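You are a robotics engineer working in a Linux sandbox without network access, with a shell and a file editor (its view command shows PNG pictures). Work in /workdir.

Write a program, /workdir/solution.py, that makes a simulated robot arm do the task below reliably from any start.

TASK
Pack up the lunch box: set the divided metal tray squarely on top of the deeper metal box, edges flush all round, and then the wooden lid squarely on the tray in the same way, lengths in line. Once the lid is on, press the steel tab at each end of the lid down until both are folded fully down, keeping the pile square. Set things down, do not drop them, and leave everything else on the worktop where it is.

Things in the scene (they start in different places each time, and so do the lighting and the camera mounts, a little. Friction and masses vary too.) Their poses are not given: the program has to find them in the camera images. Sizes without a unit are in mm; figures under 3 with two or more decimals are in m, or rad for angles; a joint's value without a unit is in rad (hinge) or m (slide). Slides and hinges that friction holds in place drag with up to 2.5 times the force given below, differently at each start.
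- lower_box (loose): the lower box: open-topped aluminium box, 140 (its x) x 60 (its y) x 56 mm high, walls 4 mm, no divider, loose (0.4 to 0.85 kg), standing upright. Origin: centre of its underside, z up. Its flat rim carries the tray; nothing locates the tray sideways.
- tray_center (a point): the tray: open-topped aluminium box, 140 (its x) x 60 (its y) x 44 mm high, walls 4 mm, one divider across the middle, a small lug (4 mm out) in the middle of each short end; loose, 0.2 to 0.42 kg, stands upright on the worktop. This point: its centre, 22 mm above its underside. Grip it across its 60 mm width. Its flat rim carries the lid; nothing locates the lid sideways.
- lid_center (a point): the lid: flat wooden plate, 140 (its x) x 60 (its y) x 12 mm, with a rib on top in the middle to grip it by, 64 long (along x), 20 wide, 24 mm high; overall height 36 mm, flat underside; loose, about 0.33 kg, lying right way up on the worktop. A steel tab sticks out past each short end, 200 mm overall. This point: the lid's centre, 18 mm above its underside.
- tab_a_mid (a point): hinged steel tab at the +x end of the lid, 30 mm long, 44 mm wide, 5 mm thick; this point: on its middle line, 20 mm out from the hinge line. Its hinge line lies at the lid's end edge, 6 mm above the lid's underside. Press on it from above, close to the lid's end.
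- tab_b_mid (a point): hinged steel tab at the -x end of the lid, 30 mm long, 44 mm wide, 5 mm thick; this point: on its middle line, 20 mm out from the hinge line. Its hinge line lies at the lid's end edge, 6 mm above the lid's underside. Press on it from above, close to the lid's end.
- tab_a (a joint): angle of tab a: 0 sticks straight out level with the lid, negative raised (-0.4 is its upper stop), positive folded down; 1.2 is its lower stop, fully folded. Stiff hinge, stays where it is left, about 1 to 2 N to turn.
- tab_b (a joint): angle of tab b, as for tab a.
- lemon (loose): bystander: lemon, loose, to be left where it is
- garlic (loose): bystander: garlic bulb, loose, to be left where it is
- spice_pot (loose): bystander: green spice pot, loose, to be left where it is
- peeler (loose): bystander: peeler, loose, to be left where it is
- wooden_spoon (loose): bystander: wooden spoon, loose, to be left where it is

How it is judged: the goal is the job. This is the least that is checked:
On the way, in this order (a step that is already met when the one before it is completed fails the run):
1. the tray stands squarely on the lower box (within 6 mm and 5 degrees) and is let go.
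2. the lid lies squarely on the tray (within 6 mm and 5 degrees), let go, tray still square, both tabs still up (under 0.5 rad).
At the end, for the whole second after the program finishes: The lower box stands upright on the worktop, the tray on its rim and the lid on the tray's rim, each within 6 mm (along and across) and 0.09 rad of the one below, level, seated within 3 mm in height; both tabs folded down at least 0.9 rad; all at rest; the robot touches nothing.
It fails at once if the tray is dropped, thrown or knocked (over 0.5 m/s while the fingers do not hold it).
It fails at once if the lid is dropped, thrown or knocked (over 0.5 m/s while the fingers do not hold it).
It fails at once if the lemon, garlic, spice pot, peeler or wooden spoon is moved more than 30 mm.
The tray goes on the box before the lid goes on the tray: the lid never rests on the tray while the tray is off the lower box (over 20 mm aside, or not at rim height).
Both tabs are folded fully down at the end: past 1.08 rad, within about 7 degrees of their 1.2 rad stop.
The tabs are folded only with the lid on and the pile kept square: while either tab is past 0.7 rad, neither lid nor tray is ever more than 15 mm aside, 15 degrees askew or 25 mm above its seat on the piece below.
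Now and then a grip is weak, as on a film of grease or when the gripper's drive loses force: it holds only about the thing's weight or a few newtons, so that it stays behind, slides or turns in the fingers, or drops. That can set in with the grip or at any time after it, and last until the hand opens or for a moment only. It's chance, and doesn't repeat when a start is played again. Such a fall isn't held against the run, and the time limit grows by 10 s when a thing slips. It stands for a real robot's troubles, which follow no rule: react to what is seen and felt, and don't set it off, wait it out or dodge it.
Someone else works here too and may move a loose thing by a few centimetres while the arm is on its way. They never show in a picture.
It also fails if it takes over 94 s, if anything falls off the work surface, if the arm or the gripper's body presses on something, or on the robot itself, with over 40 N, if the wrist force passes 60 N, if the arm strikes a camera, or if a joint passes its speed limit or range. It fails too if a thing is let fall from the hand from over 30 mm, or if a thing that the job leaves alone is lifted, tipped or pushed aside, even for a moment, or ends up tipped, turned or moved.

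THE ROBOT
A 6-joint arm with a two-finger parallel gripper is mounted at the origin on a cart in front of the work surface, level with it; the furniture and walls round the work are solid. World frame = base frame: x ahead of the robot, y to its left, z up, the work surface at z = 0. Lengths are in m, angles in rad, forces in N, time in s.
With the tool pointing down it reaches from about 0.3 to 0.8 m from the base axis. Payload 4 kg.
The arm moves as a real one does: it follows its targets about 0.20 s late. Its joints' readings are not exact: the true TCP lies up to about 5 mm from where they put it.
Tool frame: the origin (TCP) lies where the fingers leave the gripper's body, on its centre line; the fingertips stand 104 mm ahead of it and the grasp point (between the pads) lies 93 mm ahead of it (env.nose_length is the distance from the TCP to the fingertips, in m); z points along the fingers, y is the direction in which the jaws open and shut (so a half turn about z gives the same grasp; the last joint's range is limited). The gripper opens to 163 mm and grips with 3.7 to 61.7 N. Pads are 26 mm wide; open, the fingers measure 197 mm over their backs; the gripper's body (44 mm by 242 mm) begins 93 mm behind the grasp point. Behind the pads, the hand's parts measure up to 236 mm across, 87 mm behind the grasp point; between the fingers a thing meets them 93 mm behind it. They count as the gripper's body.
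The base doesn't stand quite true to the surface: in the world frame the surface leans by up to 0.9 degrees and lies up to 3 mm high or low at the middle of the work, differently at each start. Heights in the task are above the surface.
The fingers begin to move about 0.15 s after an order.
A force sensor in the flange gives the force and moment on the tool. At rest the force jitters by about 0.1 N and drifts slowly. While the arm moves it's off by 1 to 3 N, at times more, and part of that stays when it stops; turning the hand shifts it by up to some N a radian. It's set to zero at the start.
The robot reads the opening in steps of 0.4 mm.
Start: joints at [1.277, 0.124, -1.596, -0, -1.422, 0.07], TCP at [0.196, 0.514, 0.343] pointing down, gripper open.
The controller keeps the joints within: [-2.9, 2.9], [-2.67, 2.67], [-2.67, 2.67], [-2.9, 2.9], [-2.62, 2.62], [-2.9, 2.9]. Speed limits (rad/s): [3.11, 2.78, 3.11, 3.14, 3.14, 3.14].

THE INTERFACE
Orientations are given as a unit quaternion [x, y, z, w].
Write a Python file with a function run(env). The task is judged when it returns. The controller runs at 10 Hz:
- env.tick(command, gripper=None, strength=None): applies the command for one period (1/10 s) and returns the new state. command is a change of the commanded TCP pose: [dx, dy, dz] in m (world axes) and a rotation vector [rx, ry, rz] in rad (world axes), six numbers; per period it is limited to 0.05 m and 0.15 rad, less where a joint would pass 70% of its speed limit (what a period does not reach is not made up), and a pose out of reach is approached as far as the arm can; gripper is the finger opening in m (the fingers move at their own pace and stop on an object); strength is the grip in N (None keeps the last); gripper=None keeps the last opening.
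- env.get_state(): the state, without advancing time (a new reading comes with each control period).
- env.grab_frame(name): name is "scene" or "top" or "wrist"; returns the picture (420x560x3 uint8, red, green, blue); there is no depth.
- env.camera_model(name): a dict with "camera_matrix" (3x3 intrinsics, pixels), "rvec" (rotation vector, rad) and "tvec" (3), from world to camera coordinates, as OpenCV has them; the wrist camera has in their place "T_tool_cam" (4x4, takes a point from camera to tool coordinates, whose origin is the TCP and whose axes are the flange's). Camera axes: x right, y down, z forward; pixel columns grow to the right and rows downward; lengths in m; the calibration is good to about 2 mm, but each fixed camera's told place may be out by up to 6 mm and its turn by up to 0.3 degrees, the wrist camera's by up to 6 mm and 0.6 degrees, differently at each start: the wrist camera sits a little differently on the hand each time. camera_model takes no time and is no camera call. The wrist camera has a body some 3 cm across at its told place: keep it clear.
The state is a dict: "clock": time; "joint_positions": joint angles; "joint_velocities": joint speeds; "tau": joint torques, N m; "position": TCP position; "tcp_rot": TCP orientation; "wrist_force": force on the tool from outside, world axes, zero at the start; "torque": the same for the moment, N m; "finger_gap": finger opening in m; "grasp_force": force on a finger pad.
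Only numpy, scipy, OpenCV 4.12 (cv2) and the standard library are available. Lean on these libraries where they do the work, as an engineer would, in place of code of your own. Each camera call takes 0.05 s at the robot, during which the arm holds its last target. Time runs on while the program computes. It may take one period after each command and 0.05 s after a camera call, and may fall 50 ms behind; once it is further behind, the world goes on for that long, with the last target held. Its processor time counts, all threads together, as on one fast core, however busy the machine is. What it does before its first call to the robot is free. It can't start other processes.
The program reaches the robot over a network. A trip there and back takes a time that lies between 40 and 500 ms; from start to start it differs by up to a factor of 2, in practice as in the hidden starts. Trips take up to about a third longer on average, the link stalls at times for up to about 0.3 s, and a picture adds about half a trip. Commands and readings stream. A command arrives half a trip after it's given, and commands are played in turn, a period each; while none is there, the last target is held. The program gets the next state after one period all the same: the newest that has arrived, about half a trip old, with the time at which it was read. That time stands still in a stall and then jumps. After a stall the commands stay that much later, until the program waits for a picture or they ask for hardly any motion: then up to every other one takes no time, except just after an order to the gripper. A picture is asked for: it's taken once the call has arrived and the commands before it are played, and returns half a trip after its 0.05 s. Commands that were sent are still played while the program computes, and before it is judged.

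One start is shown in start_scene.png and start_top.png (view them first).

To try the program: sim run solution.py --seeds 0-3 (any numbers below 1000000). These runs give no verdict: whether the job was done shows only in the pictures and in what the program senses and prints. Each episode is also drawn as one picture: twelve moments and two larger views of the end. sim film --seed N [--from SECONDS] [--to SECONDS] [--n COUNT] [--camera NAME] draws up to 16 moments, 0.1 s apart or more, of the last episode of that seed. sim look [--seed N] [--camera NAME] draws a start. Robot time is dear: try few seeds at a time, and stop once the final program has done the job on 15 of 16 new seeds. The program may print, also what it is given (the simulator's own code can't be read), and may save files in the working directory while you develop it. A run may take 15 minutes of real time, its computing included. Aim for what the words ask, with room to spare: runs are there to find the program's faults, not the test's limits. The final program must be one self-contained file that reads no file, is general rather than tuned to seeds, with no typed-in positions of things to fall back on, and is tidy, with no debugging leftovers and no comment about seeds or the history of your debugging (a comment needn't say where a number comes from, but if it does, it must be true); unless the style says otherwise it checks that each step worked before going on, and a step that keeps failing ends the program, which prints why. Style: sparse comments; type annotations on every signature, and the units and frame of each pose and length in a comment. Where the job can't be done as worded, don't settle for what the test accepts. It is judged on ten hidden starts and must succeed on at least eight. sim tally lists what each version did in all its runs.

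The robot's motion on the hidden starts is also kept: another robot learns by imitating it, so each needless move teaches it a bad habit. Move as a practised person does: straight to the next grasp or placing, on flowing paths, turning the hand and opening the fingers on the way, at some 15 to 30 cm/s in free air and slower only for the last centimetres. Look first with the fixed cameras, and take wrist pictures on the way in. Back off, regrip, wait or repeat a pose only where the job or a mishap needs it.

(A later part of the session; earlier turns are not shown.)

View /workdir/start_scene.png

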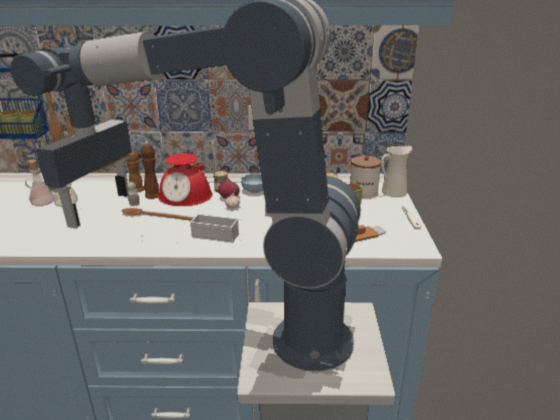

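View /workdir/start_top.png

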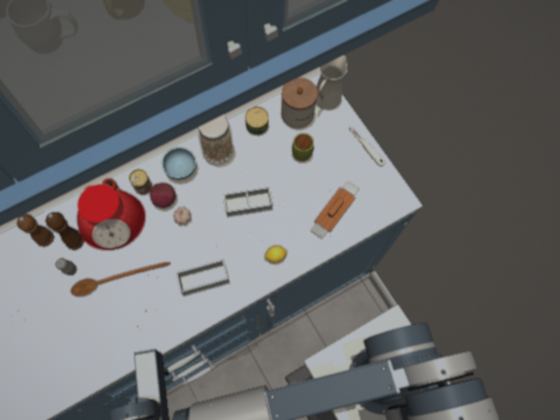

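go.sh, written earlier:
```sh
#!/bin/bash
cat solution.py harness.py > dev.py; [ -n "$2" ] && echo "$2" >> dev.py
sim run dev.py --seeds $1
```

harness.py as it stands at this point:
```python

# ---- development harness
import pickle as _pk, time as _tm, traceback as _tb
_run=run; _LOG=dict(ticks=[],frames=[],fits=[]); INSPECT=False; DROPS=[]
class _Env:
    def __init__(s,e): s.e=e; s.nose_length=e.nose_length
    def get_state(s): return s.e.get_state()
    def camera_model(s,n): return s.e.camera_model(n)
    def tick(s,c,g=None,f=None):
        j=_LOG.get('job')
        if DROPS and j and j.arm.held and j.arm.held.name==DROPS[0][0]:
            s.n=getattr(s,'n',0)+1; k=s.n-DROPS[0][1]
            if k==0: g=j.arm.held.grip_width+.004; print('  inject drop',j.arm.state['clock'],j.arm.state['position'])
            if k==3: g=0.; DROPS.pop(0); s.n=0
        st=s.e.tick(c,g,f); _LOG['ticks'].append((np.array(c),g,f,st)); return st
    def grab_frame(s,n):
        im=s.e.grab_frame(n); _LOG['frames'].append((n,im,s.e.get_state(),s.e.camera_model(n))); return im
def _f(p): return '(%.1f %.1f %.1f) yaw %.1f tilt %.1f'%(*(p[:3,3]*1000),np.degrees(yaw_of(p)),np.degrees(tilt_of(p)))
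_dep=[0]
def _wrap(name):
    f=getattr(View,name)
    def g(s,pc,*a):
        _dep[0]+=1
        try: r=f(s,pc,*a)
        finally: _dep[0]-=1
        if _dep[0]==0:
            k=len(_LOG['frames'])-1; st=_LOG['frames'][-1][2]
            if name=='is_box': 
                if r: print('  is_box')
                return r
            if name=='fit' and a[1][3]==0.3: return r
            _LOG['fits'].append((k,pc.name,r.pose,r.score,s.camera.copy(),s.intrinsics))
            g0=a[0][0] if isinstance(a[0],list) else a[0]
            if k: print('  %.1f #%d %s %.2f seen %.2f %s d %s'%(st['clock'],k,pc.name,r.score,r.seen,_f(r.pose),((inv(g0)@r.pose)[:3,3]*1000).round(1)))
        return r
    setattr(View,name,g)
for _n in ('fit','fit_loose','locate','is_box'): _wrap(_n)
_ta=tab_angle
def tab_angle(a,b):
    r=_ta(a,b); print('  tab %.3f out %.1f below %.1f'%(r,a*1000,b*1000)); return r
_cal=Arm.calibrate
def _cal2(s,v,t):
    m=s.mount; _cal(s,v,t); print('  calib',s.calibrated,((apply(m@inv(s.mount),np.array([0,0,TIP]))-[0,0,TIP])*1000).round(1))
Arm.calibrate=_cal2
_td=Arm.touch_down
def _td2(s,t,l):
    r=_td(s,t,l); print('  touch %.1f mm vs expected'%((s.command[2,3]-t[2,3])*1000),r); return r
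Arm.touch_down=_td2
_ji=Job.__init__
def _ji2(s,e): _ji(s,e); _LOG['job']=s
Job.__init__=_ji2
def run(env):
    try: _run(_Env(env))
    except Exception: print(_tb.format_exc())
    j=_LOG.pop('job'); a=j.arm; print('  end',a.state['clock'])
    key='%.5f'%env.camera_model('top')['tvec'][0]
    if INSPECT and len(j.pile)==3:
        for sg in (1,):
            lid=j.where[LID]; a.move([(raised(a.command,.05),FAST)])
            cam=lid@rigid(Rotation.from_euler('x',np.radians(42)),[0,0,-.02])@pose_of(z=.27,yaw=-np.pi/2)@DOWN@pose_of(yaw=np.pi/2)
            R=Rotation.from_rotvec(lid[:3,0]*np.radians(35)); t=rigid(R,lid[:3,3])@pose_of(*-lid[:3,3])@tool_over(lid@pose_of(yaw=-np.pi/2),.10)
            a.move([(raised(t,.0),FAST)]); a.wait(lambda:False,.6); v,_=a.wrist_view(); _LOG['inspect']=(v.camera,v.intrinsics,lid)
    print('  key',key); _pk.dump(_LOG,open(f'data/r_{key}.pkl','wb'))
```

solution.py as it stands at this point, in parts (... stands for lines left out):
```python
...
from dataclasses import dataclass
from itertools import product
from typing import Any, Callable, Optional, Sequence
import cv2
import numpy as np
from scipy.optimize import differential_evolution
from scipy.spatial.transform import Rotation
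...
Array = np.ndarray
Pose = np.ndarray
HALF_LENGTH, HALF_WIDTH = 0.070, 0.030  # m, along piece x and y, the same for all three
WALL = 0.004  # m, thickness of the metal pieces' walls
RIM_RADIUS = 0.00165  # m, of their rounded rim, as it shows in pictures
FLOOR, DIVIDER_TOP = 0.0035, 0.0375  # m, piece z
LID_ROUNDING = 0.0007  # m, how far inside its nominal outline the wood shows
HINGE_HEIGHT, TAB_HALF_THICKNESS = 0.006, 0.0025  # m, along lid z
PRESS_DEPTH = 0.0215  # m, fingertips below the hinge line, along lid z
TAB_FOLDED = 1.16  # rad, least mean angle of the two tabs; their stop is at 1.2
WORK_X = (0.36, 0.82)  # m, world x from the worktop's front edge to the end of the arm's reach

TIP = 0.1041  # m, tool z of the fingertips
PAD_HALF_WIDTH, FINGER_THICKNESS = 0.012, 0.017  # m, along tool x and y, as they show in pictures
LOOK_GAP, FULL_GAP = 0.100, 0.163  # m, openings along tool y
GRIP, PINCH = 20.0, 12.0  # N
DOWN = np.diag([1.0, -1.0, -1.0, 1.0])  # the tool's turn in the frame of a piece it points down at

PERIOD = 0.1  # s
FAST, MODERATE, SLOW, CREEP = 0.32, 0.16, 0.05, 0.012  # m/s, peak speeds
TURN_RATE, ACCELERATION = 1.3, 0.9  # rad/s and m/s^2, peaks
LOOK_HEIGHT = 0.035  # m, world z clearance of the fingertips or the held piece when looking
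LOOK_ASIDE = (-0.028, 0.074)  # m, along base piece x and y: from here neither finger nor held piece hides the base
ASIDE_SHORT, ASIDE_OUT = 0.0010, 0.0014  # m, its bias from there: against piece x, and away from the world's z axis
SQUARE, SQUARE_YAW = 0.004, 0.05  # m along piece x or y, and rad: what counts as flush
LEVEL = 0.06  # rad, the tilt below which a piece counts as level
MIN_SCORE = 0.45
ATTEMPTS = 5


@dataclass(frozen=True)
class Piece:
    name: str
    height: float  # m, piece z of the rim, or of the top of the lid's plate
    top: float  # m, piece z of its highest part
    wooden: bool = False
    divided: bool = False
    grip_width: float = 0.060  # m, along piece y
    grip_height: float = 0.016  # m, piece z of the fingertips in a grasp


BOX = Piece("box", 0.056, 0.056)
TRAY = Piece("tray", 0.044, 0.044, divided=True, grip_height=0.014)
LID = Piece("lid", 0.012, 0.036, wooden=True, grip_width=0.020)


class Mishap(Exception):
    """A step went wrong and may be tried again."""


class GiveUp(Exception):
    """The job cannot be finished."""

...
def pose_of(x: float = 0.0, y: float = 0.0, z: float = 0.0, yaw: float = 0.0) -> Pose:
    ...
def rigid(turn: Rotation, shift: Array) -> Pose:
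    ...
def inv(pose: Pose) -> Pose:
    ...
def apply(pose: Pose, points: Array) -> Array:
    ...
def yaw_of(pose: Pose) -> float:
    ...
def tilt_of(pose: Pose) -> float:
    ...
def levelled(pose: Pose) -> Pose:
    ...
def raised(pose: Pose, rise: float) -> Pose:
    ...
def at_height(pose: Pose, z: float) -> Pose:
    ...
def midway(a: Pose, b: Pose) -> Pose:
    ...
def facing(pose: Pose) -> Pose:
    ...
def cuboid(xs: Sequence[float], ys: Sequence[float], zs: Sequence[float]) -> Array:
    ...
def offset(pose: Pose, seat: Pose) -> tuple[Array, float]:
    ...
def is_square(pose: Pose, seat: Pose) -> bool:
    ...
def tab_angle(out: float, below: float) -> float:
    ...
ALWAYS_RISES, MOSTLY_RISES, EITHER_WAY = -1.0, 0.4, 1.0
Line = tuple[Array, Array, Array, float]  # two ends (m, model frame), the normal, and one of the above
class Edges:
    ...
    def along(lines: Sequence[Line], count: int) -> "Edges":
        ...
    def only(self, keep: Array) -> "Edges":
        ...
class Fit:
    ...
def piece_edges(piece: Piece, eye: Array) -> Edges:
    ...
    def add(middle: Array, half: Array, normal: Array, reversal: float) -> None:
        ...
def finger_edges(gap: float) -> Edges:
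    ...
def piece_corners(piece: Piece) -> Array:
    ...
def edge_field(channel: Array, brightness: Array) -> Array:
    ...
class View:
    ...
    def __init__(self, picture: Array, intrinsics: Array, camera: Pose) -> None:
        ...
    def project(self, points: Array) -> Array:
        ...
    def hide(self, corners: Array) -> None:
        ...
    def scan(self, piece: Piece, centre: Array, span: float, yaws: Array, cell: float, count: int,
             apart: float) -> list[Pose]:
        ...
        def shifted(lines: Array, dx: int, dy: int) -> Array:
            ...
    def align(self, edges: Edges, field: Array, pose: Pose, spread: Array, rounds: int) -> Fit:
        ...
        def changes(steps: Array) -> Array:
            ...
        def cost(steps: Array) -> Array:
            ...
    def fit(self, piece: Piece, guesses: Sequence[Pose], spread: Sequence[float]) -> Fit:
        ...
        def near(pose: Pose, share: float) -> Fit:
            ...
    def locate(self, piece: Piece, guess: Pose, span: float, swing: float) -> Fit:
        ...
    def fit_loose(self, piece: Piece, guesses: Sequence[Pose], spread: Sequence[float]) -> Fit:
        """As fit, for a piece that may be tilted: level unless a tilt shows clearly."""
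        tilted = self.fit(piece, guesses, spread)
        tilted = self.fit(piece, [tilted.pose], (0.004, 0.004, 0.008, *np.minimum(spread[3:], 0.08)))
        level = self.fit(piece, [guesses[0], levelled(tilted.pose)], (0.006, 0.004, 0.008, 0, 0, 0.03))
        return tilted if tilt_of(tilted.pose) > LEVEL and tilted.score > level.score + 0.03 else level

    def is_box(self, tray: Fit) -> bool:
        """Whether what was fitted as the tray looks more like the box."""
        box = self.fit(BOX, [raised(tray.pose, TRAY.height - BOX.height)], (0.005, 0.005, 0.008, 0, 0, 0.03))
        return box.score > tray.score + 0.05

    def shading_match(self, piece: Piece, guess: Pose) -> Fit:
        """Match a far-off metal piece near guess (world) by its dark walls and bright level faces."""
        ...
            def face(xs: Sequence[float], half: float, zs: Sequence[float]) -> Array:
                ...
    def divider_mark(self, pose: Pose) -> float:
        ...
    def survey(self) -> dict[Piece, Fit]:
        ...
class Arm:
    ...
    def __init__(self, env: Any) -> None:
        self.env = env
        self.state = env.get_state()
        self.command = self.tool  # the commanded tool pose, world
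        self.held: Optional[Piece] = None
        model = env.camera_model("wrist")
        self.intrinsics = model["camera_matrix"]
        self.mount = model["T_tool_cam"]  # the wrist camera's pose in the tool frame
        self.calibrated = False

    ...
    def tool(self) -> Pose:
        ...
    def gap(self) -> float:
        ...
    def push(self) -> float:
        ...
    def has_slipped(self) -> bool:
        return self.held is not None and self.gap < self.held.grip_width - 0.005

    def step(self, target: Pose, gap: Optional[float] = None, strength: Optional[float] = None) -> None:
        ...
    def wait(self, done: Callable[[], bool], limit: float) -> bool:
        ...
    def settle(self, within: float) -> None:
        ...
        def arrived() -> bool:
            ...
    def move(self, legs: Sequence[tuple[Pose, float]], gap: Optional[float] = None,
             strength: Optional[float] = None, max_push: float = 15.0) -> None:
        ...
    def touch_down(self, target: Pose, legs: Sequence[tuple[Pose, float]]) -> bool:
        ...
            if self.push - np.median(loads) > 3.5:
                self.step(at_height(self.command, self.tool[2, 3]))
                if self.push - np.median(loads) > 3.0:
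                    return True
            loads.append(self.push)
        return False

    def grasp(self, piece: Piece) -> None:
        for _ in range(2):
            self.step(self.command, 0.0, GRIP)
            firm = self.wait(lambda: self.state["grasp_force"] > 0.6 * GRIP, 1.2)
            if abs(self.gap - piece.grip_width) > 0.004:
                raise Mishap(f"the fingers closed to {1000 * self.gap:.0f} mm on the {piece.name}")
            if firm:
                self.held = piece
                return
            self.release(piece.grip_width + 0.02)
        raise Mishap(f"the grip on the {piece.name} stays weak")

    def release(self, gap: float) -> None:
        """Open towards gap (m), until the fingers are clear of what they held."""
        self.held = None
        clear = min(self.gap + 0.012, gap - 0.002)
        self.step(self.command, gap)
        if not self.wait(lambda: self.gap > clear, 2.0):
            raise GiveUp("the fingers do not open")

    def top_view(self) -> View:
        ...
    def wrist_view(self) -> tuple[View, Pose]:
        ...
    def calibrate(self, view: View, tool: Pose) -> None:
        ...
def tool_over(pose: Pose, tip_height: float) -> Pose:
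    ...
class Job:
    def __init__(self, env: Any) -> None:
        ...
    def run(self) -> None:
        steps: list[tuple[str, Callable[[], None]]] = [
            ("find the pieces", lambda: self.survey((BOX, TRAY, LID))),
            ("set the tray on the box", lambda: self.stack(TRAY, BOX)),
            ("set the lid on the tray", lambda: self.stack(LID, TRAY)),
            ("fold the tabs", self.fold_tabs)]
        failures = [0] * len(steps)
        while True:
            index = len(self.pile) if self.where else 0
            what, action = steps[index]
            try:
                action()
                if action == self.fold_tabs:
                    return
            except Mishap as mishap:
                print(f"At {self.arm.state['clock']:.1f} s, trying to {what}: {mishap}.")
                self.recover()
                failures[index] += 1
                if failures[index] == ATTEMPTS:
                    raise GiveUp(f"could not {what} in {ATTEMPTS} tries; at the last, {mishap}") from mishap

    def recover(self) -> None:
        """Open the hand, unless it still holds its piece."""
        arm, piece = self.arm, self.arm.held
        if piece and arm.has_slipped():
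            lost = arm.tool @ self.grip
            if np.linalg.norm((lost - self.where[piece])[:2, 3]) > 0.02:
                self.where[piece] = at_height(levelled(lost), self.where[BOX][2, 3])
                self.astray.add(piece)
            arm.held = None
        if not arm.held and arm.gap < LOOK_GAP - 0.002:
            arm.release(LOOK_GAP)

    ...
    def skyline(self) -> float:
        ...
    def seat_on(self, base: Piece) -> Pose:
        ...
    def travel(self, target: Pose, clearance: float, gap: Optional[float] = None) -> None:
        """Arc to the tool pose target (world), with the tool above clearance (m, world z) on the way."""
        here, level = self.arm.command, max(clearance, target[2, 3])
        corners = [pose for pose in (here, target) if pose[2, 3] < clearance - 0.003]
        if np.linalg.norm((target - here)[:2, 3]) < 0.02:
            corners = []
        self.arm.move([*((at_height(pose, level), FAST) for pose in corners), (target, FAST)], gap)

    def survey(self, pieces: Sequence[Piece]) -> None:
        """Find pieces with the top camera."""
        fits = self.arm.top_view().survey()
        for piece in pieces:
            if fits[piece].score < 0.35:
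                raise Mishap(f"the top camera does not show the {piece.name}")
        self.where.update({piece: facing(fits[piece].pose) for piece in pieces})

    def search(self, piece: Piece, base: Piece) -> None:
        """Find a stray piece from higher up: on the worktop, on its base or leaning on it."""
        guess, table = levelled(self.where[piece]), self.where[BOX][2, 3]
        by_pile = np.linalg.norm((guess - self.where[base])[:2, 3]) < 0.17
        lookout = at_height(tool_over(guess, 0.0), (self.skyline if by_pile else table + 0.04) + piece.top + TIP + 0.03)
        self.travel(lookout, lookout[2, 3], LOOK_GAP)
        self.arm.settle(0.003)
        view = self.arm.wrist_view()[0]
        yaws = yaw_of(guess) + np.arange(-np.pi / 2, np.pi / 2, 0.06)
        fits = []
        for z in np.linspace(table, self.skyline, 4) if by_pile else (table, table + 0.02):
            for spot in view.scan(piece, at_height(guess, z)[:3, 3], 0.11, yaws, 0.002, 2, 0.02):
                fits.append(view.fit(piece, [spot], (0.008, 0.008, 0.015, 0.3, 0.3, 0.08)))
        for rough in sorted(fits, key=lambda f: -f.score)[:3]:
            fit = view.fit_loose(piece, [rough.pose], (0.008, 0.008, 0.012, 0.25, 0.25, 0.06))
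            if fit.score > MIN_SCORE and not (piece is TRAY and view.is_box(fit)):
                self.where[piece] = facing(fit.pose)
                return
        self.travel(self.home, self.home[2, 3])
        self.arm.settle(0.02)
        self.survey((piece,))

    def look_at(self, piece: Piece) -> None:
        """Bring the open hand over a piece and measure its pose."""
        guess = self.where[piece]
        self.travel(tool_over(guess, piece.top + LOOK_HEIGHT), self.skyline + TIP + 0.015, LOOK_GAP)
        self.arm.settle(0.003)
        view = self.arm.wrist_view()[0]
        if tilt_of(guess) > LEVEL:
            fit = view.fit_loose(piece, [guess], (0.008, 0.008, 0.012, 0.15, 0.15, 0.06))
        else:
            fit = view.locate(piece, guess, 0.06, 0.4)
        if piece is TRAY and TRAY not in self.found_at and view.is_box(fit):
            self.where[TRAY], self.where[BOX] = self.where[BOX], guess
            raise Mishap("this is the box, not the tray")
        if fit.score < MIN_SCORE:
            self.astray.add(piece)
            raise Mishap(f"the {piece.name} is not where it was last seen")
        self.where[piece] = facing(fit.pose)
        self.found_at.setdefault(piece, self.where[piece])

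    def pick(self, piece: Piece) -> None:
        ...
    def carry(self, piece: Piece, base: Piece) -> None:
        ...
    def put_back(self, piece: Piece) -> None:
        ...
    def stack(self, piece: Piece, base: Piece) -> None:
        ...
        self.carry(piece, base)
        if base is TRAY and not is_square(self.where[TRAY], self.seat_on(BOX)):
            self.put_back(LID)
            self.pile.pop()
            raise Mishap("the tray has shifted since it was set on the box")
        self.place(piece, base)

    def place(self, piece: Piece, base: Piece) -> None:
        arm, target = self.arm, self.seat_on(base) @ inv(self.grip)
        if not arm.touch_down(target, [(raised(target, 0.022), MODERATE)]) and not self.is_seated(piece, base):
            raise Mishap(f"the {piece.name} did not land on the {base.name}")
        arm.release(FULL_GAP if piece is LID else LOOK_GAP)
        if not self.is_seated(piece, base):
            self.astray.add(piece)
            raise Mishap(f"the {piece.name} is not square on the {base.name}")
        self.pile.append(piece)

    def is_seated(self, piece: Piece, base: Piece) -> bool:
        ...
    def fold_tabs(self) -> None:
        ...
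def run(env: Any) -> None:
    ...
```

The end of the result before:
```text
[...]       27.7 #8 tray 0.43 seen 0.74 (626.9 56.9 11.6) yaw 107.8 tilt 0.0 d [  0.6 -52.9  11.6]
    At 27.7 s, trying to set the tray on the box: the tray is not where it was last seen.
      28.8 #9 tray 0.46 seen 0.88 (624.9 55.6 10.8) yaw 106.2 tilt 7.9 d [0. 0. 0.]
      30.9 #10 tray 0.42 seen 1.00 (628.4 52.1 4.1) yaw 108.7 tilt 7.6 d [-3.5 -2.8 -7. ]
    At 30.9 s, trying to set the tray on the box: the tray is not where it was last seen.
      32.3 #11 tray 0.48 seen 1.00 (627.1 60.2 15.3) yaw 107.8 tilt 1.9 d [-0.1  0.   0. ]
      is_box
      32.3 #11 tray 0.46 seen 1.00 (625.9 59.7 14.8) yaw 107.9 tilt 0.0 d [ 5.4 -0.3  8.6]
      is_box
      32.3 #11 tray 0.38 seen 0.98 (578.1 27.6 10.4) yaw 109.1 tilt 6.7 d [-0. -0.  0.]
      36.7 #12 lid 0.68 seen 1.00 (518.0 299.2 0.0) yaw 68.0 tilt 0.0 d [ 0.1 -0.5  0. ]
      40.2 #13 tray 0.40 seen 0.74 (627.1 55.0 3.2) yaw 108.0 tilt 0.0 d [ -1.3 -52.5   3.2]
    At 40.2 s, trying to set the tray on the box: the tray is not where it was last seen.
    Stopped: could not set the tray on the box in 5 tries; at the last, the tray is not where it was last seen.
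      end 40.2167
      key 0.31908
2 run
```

```bash
cd /workdir; ls data; python3 - <<'E'
import pickle,cv2,numpy as np,glob
ims=[]
for k,ids in (('0.30325',(7,10,11,13)),('0.31851',(3,4)),('0.31908',(3,5))):
    L=pickle.load(open(f'data/r_{k}.pkl','rb')); ims+=[(255*(L['frames'][i][1][...,::-1]/255)**.75).astype('u1') for i in ids]
cv2.imwrite('z.png',np.vstack([np.hstack(ims[:4]),np.hstack(ims[4:])]))
E
sim film --seed 12 --from 6.4 --to 12.4 --n 12 --camera wrist
```

View /workdir/z.png

```text
a_0.31477.pkl
a_0.32579.pkl
a_0.33084.pkl
r_0.30325.pkl
r_0.31851.pkl
r_0.31908.pkl
picture: /workdir/pics/part_0_12.png
```

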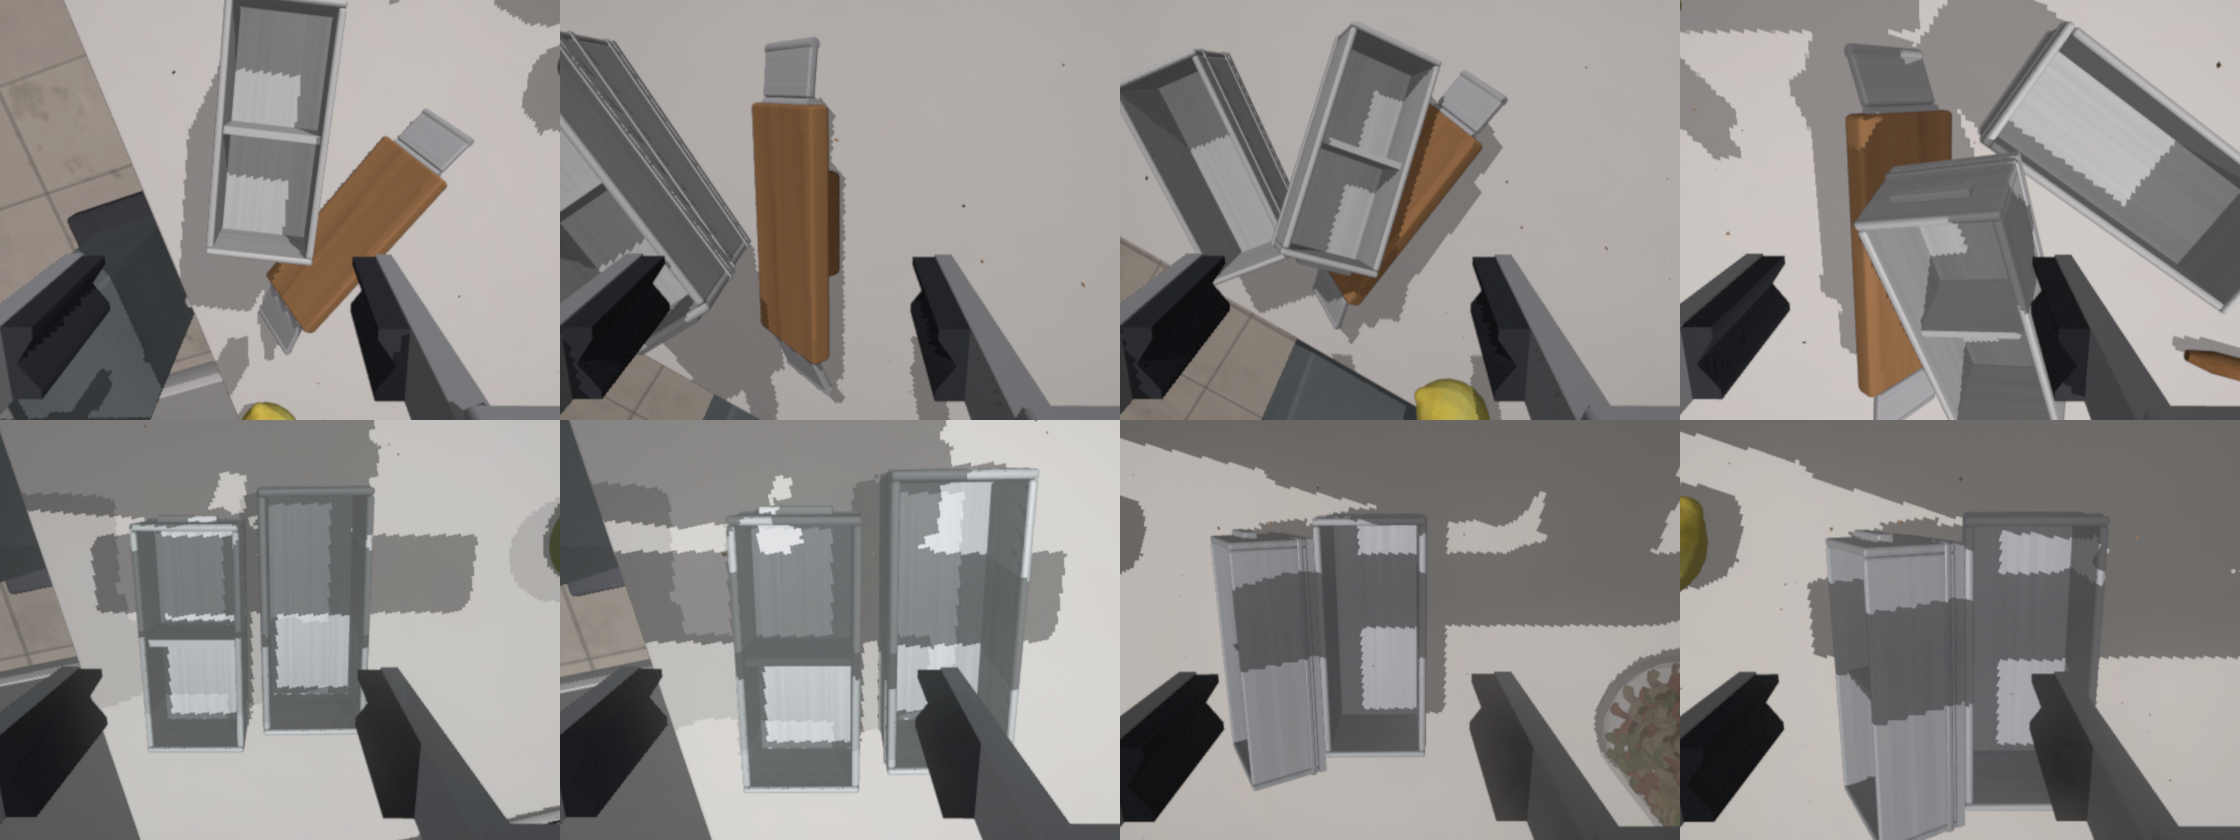

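View /workdir/pics/part_0_12.png

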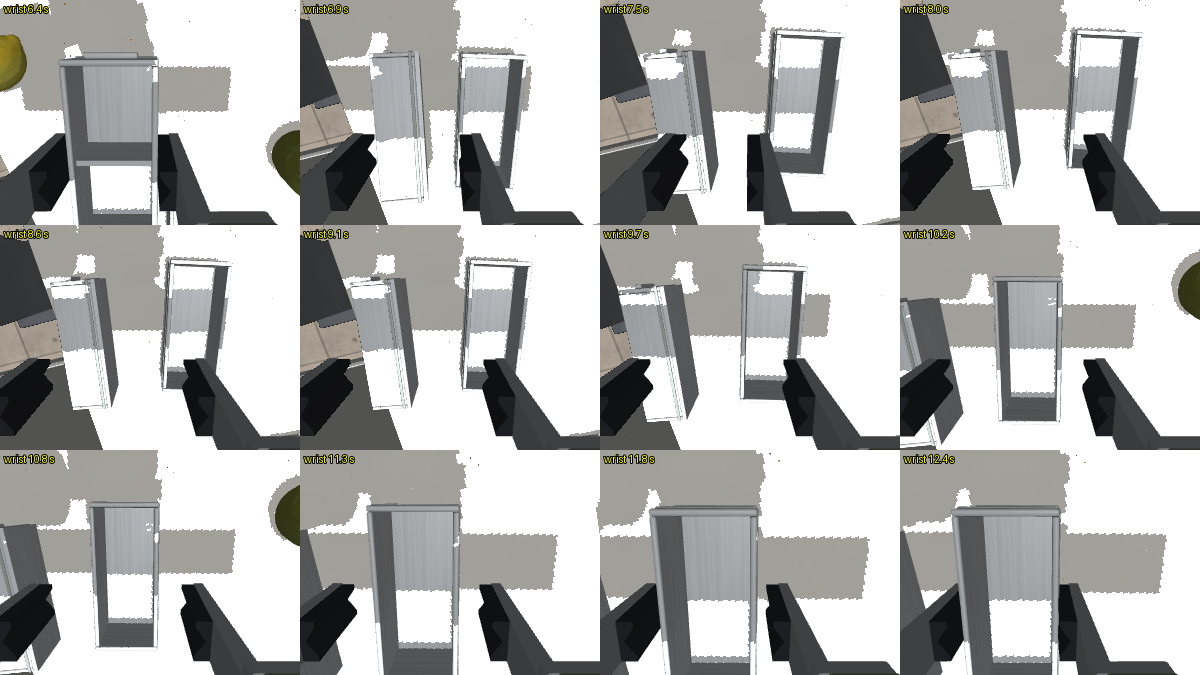

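```bash
cd /workdir; python3 - <<'E'
s=open('solution.py').read()
def rep(a,b,n=1):
    global s
    assert s.count(a)>=1,a
    s=s.replace(a,b)
a=s.index("    grip_width: float = 0.060");b=s.index("class Mishap")
s=s[:a]+'''

@dataclass(frozen=True)
class Hold:
    """A way to grip a piece from above, about its middle."""
    width: float  # m, along tool y, of the gripped part
    tip_height: float  # m, piece z of the fingertips
    turn: float = 0.0  # rad about piece z; at 0 the jaws close across the piece's width


BOX = Piece("box", 0.056, 0.056)
TRAY = Piece("tray", 0.044, 0.044, divided=True)
LID = Piece("lid", 0.012, 0.036, wooden=True)
BY_WALLS, BY_RIB, BY_DIVIDER = Hold(0.060, 0.014), Hold(0.020, 0.016), Hold(WALL, 0.018, -np.pi / 2)


'''+s[b:]
rep("MIN_SCORE = 0.45\n","TIPPED = 0.5  # rad, the tilt beyond which it cannot be gripped from above\nMIN_SCORE, MIN_STRAY_SCORE = 0.45, 0.56\n")
rep("WORK_X = (0.36, 0.82)  # m, world x from the worktop's front edge to the end of the arm's reach","WORK_X = (0.36, 0.82)  # m, world x from the worktop's front edge to the end of the arm's reach\nREACH = (0.32, 0.80)  # m, of the tool from the world's z axis")
rep('''    def is_box(self, tray: Fit) -> bool:
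        """Whether what was fitted as the tray looks more like the box."""''','''    def box_likeness(self, tray: Fit) -> float:
        """By how much the box's model outscores the tray's on what was fitted as the tray."""''')
rep("        return box.score > tray.score + 0.05","        return box.score - tray.score")
rep("        self.held: Optional[Piece] = None\n","        self.held: Optional[Piece] = None\n        self.held_width = 0.0  # m, along tool y\n")
rep("self.gap < self.held.grip_width - 0.005","self.gap < max(self.held_width - 0.005, self.held_width / 2)")
a=s.index("    def grasp(");b=s.index("    def release(")
s=s[:a]+'''    def grasp(self, piece: Piece, width: float) -> None:
        """Close on a part of the piece that is width (m) across, once more if the grip feels weak."""
        for _ in range(2):
            self.step(self.command, 0.0, GRIP)
            firm = self.wait(lambda: self.state["grasp_force"] > 0.6 * GRIP and self.gap < width + 0.002, 1.2)
            if abs(self.gap - width) > 0.003:
                raise Mishap(f"the fingers closed to {1000 * self.gap:.0f} mm on the {piece.name}")
            if firm:
                self.held, self.held_width = piece, width
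                return
            self.release(width + 0.02)
        raise Mishap(f"the grip on the {piece.name} stays weak")

'''+s[b:]
rep('''        if not arm.held and arm.gap < LOOK_GAP - 0.002:
            arm.release(LOOK_GAP)
''','''        if not arm.held and arm.state["grasp_force"] > 1.0:
            arm.release(min(arm.gap + 0.02, FULL_GAP))
''')
rep('"""Open the hand, unless it still holds its piece."""','"""Note where a piece was lost, and let go of anything that is not properly held."""')
rep('''        here, level = self.arm.command, max(clearance, target[2, 3])
''','''        if not REACH[0] < np.linalg.norm(target[:2, 3]) < REACH[1]:
            raise GiveUp("a piece lies out of the arm's reach")
        here, level = self.arm.command, max(clearance, target[2, 3])
''')
rep("        if np.linalg.norm((target - here)[:2, 3]) < 0.02:","        if np.linalg.norm((target - here)[:2, 3]) < 0.02 and abs(yaw_of(inv(here) @ target)) < 0.15:")
rep('''    def survey(self, pieces: Sequence[Piece]) -> None:
        """Find pieces with the top camera."""
''','''    def survey(self, pieces: Sequence[Piece]) -> None:
        """Find pieces with the top camera."""
        if not np.allclose(self.arm.command, self.home):
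            self.travel(self.home, self.skyline + TIP + 0.06)
            self.arm.settle(0.02)
''')
rep('''            if fit.score > MIN_SCORE and not (piece is TRAY and view.is_box(fit)):
                self.where[piece] = facing(fit.pose)
                return
        self.travel(self.home, self.home[2, 3])
        self.arm.settle(0.02)
        self.survey((piece,))
''','''            if self.recognised(view, piece, fit):
                self.where[piece] = facing(fit.pose)
                return
        self.survey((piece,))

    def recognised(self, view: View, piece: Piece, fit: Fit) -> bool:
        """Whether a fit surely shows a stray piece, right way up."""
        if fit.score < MIN_STRAY_SCORE or (piece is TRAY and view.box_likeness(fit) > 0):
            return False
        if tilt_of(fit.pose) > TIPPED:
            raise GiveUp(f"the {piece.name} has tipped over")
        return True
''')
a=s.index("        if piece is TRAY and TRAY not in self.found_at");b=s.index("    def place(")
s=s[:a]+'''        if piece is TRAY and TRAY not in self.found_at and view.box_likeness(fit) > 0.05:
            self.where[TRAY], self.where[BOX] = self.where[BOX], guess
            raise Mishap("this is the box, not the tray")
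        fell = piece in self.astray and piece in self.found_at
        if not (self.recognised(view, piece, fit) if fell else fit.score > MIN_SCORE):
            self.astray.add(piece)
            raise Mishap(f"the {piece.name} is not to be seen upright")
        self.where[piece] = facing(fit.pose)
        self.found_at.setdefault(piece, self.where[piece])

    def finger_room(self, piece: Piece, base: Piece, hold: Hold) -> Optional[float]:
        """The widest handy opening (m) at which the fingers come down clear of the base, if there is one."""
        def footprint(pose: Pose, length: float, width: float) -> tuple:
            return tuple(1000 * pose[:2, 3]), (1000 * length, 1000 * width), np.degrees(yaw_of(pose))

        pose, obstacle = self.where[piece], footprint(self.where[base], 2 * HALF_LENGTH + 0.008, 2 * HALF_WIDTH)
        for gap in (hold.width + 0.034, hold.width + 0.012):
            fingers = footprint(pose, 2 * PAD_HALF_WIDTH + 0.008, gap + 2 * FINGER_THICKNESS + 0.004)
            if (pose[2, 3] + hold.tip_height > self.skyline
                    or cv2.rotatedRectangleIntersection(fingers, obstacle)[0] == cv2.INTERSECT_NONE):
                return gap
        return None

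    def pick(self, piece: Piece, hold: Hold, gap: float) -> None:
        """Come down on a piece with the fingers open to gap (m), and grip it."""
        arm, turn = self.arm, pose_of(yaw=hold.turn)
        grasp = tool_over(self.where[piece] @ turn, hold.tip_height)
        above = tool_over(self.where[piece] @ turn, piece.top + 0.018)
        legs = [(grasp, MODERATE)]
        self.astray.add(piece)
        if gap < hold.width + 0.03:
            arm.move([(above, MODERATE)], gap)
            arm.settle(0.002)
        elif np.linalg.norm(apply(inv(grasp), arm.command[:3, 3])[:2]) > 0.010:
            legs.insert(0, (above, MODERATE))
        arm.move(legs, gap)
        arm.settle(0.012)
        arm.grasp(piece, hold.width)
        along, _, depth = apply(inv(arm.tool), self.where[piece][:3, 3])
        self.grip = pose_of(along, 0.0, depth) @ inv(turn @ DOWN)
        self.astray.discard(piece)

    def put_back(self, piece: Piece) -> None:
        """Set the held piece down where it was first found."""
        arm, target = self.arm, self.found_at[piece] @ inv(self.grip)
        self.travel(raised(target, 0.035), self.skyline + LOOK_HEIGHT + self.grip[2, 3])
        if not arm.touch_down(target, []):
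            raise GiveUp(f"the {piece.name} cannot be put back on the worktop")
        arm.release(arm.held_width + 0.024)
        self.where[piece] = self.found_at[piece]

    def carry(self, piece: Piece, base: Piece) -> bool:
        """Bring the held piece beside its base and measure both in one picture; whether the base showed clearly."""
        arm, guess = self.arm, self.where[base]
        for _ in range(2):
            beside = raised(guess, base.height) @ pose_of(*LOOK_ASIDE, LOOK_HEIGHT) @ inv(self.grip)
            self.travel(beside, beside[2, 3])
            arm.settle(0.0025)
            view, tool = arm.wrist_view()
            held = view.fit_loose(piece, [tool @ self.grip], (0.025, 0.005, 0.025, 0, 0.4, 0.01))
            if held.score < 0.35:
                self.put_back(piece)
                raise Mishap(f"the {piece.name} has shifted too far in the fingers")
            slip = inv(tool @ self.grip) @ held.pose
            if abs(slip[0, 3]) > 0.0028 or abs(slip[2, 3]) > 0.006 or tilt_of(slip) > LEVEL:
                self.grip = self.grip @ slip
            view.hide(apply(held.pose, piece_corners(piece)))
            fit = view.locate(base, guess, 0.06, 0.4)
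            if fit.score > MIN_SCORE and fit.seen > 0.62:
                outward = fit.pose[:2, 3] / np.linalg.norm(fit.pose[:2, 3])
                self.where[base] = pose_of(*-ASIDE_OUT * outward) @ fit.pose @ pose_of(ASIDE_SHORT)
                self.found_at.setdefault(base, self.where[base])
                return True
            guess = fit.pose if fit.score > MIN_SCORE else guess @ pose_of(y=0.03)
        return False

    def stack(self, piece: Piece, base: Piece, hold: Hold) -> None:
        if not self.arm.held:
            if piece in self.astray:
                self.search(piece, base)
            self.look_at(piece)
            if base in self.found_at and is_square(self.where[piece], self.seat_on(base)):
                self.astray.discard(piece)
                self.pile.append(piece)
                return
            gap = self.finger_room(piece, base, hold)
            if gap is None and piece is TRAY:
                self.pick(TRAY, BY_DIVIDER, BY_DIVIDER.width + 0.024)
                self.put_back(TRAY)
                raise Mishap("the tray had to be taken away from the box, to make room for the fingers")
            self.pick(piece, hold, gap or hold.width + 0.008)
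        base_shows = self.carry(piece, base)
        if base is TRAY and not (base_shows and is_square(self.where[TRAY], self.seat_on(BOX))):
            self.put_back(LID)
            self.astray.add(self.pile.pop())
            raise Mishap("the tray has shifted since it was set on the box")
        if not base_shows:
            self.put_back(piece)
            self.survey((base,))
            raise Mishap(f"the {base.name} is not where it was last seen")
        self.place(piece, base)

'''+s[b:]
rep("self.stack(TRAY, BOX)","self.stack(TRAY, BOX, BY_WALLS)");rep("self.stack(LID, TRAY)","self.stack(LID, TRAY, BY_RIB)")
rep('''        self.arm.step''' if False else '''        if not arm.held and arm.state''','''        if arm.held and arm.held_width == BY_DIVIDER.width:
            raise GiveUp("the tray cannot be taken away from the box")
        if not arm.held and arm.state''')
open('solution.py','w').write(s)
s=open('harness.py').read()
rep("'is_box'","'box_likeness'");rep("if r: print('  is_box')","print('  box_likeness %.2f'%r)");rep("j.arm.held.grip_width","j.arm.held_width")
open('harness.py','w').write(s)
E
./go.sh 13,15 "DROPS=[('tray',23),('lid',25)]" 2>&1 | grep -v drawn; ./go.sh 16 "DROPS=[('tray',6),('lid',8)]" 2>&1 | grep -v drawn
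```

```text
seed 13: ran (55.93 s, 3.2 s of it while the program computed)
  peaks (forces smoothed over 0.04 s; joint_speed as a share of its limit): {'wrist_N': 16.38, 'joint_speed': 0.4}; upsets: ['tray was moved 32 mm at 2.2 s']
  printed:
      calib True [-1.   4.2 -4.2]
      3.6 #1 tray 0.62 seen 0.80 (569.5 57.3 2.0) yaw 63.5 tilt 0.0 d [-36.3   4.2   2. ]
      box_likeness -0.01
      7.5 #2 tray 0.70 seen 0.60 (452.8 -161.7 92.3) yaw 78.0 tilt 0.0 d [-0.7  0.1 -0.5]
      7.5 #2 box 0.73 seen 0.68 (525.1 -155.2 1.2) yaw 76.7 tilt 0.0 d [-6.2  4.1  1.2]
      inject drop 7.5417 [ 0.45286808 -0.16040719  0.21207359]
    At 8.3 s, trying to set the tray on the box: the tray slipped out of the fingers.
      9.4 #3 tray 0.65 seen 1.00 (454.7 -154.6 1.8) yaw 78.3 tilt 0.5 d [ 0. -0.  0.]
      box_likeness -0.00
      11.4 #4 tray 0.68 seen 1.00 (454.5 -154.4 3.2) yaw 78.5 tilt 0.0 d [0.2 0.3 1.4]
      box_likeness -0.05
      touch 1.2 mm vs expected True
    At 18.9 s, trying to set the tray on the box: the tray had to be taken away from the box, to make room for the fingers.
      21.3 #5 tray 0.74 seen 1.00 (571.1 58.8 3.7) yaw 63.5 tilt 0.0 d [ 2.1 -0.8  1.7]
      25.2 #6 tray 0.71 seen 0.61 (445.8 -164.3 87.5) yaw 76.8 tilt 0.1 d [-1.6  0.1 -6.2]
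      25.2 #6 box 0.72 seen 0.82 (527.9 -155.8 1.5) yaw 77.8 tilt 0.0 d [-1.  -4.3  0.3]
      touch -0.8 mm vs expected True
      28.5 #7 tray 0.68 seen 0.68 (528.1 -152.8 58.9) yaw 77.7 tilt 0.0 d [ 1.9 -1.   1.5]
      31.8 #8 lid 0.79 seen 1.00 (524.4 319.3 1.7) yaw 105.3 tilt 0.0 d [-2.3  5.   1.7]
    At 33.5 s, trying to set the lid on the tray: the lid slipped out of the fingers.
      34.4 #9 lid 0.82 seen 1.00 (521.3 317.7 1.8) yaw 105.3 tilt 0.0 d [-0.8  3.4  0.1]
      inject drop 37.6333 [0.48571626 0.0705025  0.26409004]
    At 38.2 s, trying to set the lid on the tray: the lid slipped out of the fingers.
      39.6 #10 lid 0.79 seen 0.94 (479.6 -40.5 1.1) yaw 69.5 tilt 2.1 d [-0.  -0.  -0.2]
      41.9 #11 lid 0.83 seen 1.00 (478.9 -40.4 0.5) yaw 69.6 tilt 0.0 d [-0.2  0.7 -0.7]
      45.2 #12 lid 0.83 seen 0.44 (450.6 -162.7 140.3) yaw 77.8 tilt 0.1 d [-0.1 -0.3  1.6]
      45.2 #12 tray 0.68 seen 1.00 (528.2 -154.5 58.1) yaw 77.5 tilt 0.0 d [-1.6 -0.4 -0.8]
      touch -2.4 mm vs expected True
      48.7 #13 lid 0.81 seen 0.70 (527.7 -152.9 100.9) yaw 77.6 tilt 0.0 d [ 0.3 -0.5 -1.2]
      51.1 #14 lid 0.82 seen 1.00 (527.5 -154.2 99.6) yaw 77.6 tilt 0.0 d [-1.  -0.6 -2.5]
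      tab 1.229 out 9.8 below 20.0
      54.5 #15 lid 0.80 seen 1.00 (527.8 -154.3 99.4) yaw 78.0 tilt 0.0 d [-1.1 -0.9 -2.6]
    The lunch box is packed.
      end 54.55
      key 0.31851
seed 15: ran (35.06 s, 5.93 s of it while the program computed)
  peaks (forces smoothed over 0.04 s; joint_speed as a share of its limit): {'wrist_N': 8.25, 'joint_speed': 0.27}
  printed:
      calib True [-0.4 -4.6 -5.8]
      4.1 #1 tray 0.67 seen 1.00 (497.2 -153.6 -0.4) yaw 80.9 tilt 0.0 d [-12.   -4.4  -0.4]
      box_likeness -0.09
      inject drop 7.8417 [0.44775158 0.21007046 0.21388233]
    At 8.4 s, trying to set the tray on the box: the tray slipped out of the fingers.
      9.3 #2 tray 0.57 seen 0.82 (513.4 314.0 -1.0) yaw 65.5 tilt 1.3 d [ 0.  -0.1 -0.3]
      box_likeness 0.08
      9.3 #2 tray 0.54 seen 0.80 (512.9 315.0 4.4) yaw 65.8 tilt 6.6 d [ 0. -0.  0.]
      9.3 #2 tray 0.47 seen 0.81 (512.7 313.5 14.3) yaw 65.5 tilt 0.0 d [  0.8  -0.8 -10.6]
      12.3 #3 lid 0.72 seen 1.00 (618.1 44.0 0.0) yaw 107.7 tilt 0.0 d [ 1.2 -0.3  0. ]
      14.7 #4 tray 0.42 seen 0.70 (513.8 315.3 2.3) yaw 65.8 tilt 0.0 d [ -3.  -62.2   2.3]
    At 14.7 s, trying to set the tray on the box: the tray is not to be seen upright.
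      15.7 #5 tray 0.47 seen 0.81 (512.1 316.2 9.4) yaw 65.5 tilt 4.0 d [ 0.  0. -0.]
      15.7 #5 tray 0.34 seen 0.83 (523.2 340.8 11.3) yaw 65.7 tilt 4.1 d [-0.1  0.  -0.1]
      15.7 #5 tray 0.34 seen 0.81 (446.6 309.8 39.6) yaw 65.9 tilt 10.4 d [-0.   0.  -0.1]
      18.7 #6 lid 0.72 seen 1.00 (618.1 44.2 0.0) yaw 108.0 tilt 0.0 d [ 1.3 -0.4  0. ]
      21.1 #7 tray 0.45 seen 0.69 (513.2 313.5 0.1) yaw 65.6 tilt 0.0 d [ -4.8 -62.4   0.1]
    At 21.1 s, trying to set the tray on the box: the tray is not to be seen upright.
      22.1 #8 tray 0.50 seen 0.82 (512.0 316.2 9.4) yaw 65.5 tilt 4.0 d [0.  0.  0.1]
      22.1 #8 tray 0.34 seen 0.83 (523.1 340.8 11.4) yaw 65.7 tilt 4.1 d [0.2 0.2 0.6]
      22.1 #8 tray 0.39 seen 0.72 (451.2 311.0 58.4) yaw 65.8 tilt 10.1 d [ 0.   0.  -0.1]
      25.1 #9 lid 0.72 seen 1.00 (618.1 44.1 0.0) yaw 107.7 tilt 0.0 d [ 1.2 -0.4  0. ]
      27.3 #10 tray 0.41 seen 0.70 (514.5 316.7 1.7) yaw 65.7 tilt 0.0 d [ -1.4 -62.2   1.7]
    At 27.3 s, trying to set the tray on the box: the tray is not to be seen upright.
      28.3 #11 tray 0.48 seen 0.82 (510.7 316.3 15.0) yaw 65.7 tilt 4.5 d [-0.  -0.1 -0.1]
      28.3 #11 tray 0.32 seen 0.83 (511.3 337.8 41.1) yaw 65.6 tilt 7.9 d [0.  0.  0.1]
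      28.3 #11 tray 0.34 seen 0.80 (448.3 310.3 46.5) yaw 65.7 tilt 10.1 d [0. 0. 0.]
      31.3 #12 lid 0.72 seen 1.00 (618.1 44.2 0.0) yaw 108.0 tilt 0.0 d [ 1.3 -0.4  0. ]
      33.6 #13 tray 0.43 seen 0.70 (513.8 315.4 2.6) yaw 65.9 tilt 0.0 d [ -2.9 -62.1   2.6]
    At 33.6 s, trying to set the tray on the box: the tray is not to be seen upright.
    Stopped: could not set the tray on the box in 5 tries; at the last, the tray is not to be seen upright.
      end 33.6333
      key 0.30410
2 run
seed 16: ran (37.07 s, 1.52 s of it while the program computed)
  peaks (forces smoothed over 0.04 s; joint_speed as a share of its limit): {'wrist_N': 18.2, 'joint_speed': 0.39}; upsets: ['tray was moved 20 mm at 2.4 s']
  printed:
      calib True [-4.3  0.2 -4.9]
      3.8 #1 tray 0.69 seen 0.99 (643.4 24.5 6.6) yaw 107.4 tilt 0.0 d [ -9.2 -22.3   6.6]
      box_likeness -0.10
      inject drop 5.8833 [0.6404672  0.02414929 0.1446662 ]
    At 6.0 s, trying to set the tray on the box: the tray slipped out of the fingers.
      6.8 #2 tray 0.70 seen 1.00 (639.9 23.3 6.2) yaw 107.2 tilt 0.0 d [-0.1  3.7 -0.5]
      10.5 #3 tray 0.68 seen 0.68 (392.9 -182.1 90.3) yaw 81.3 tilt 0.0 d [ 0.4 -0.1 -1.4]
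      10.5 #3 box 0.75 seen 0.84 (472.3 -165.7 6.5) yaw 81.5 tilt 0.0 d [ 1.8 -3.3  6.5]
      touch 1.0 mm vs expected True
      13.4 #4 tray 0.69 seen 0.76 (472.0 -163.9 61.9) yaw 81.6 tilt 0.0 d [ 0.5 -0.8 -0.6]
      16.5 #5 lid 0.83 seen 1.00 (506.5 293.4 2.8) yaw 99.2 tilt 0.0 d [ 2.1 -4.9  2.8]
      inject drop 18.575 [0.50607748 0.29313561 0.18506608]
    At 19.2 s, trying to set the lid on the tray: the lid slipped out of the fingers.
      20.4 #6 lid 0.84 seen 1.00 (514.0 270.1 2.4) yaw 96.9 tilt 0.6 d [ 0. -0.  0.]
      22.4 #7 lid 0.84 seen 1.00 (513.6 270.9 2.7) yaw 97.1 tilt 0.0 d [0.9 0.3 0.3]
      26.9 #8 lid 0.83 seen 0.45 (395.2 -178.7 141.6) yaw 81.8 tilt 0.1 d [ 0.5 -0.4  0.1]
      26.9 #8 tray 0.67 seen 1.00 (472.4 -165.7 61.9) yaw 81.5 tilt 0.0 d [-1.7 -0.7 -0.1]
      touch -0.6 mm vs expected True
      29.9 #9 lid 0.82 seen 0.72 (472.2 -163.8 105.3) yaw 81.5 tilt 0.0 d [ 0.6 -0.9 -0.6]
      32.3 #10 lid 0.81 seen 1.00 (471.7 -165.0 104.3) yaw 81.5 tilt 0.0 d [-0.6 -0.6 -1.6]
      tab 1.227 out 10.0 below 20.5
      35.7 #11 lid 0.81 seen 1.00 (472.1 -164.9 104.3) yaw 81.6 tilt 0.0 d [-0.5 -1.  -1.6]
    The lunch box is packed.
      end 35.7417
      key 0.30133
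1 run
```

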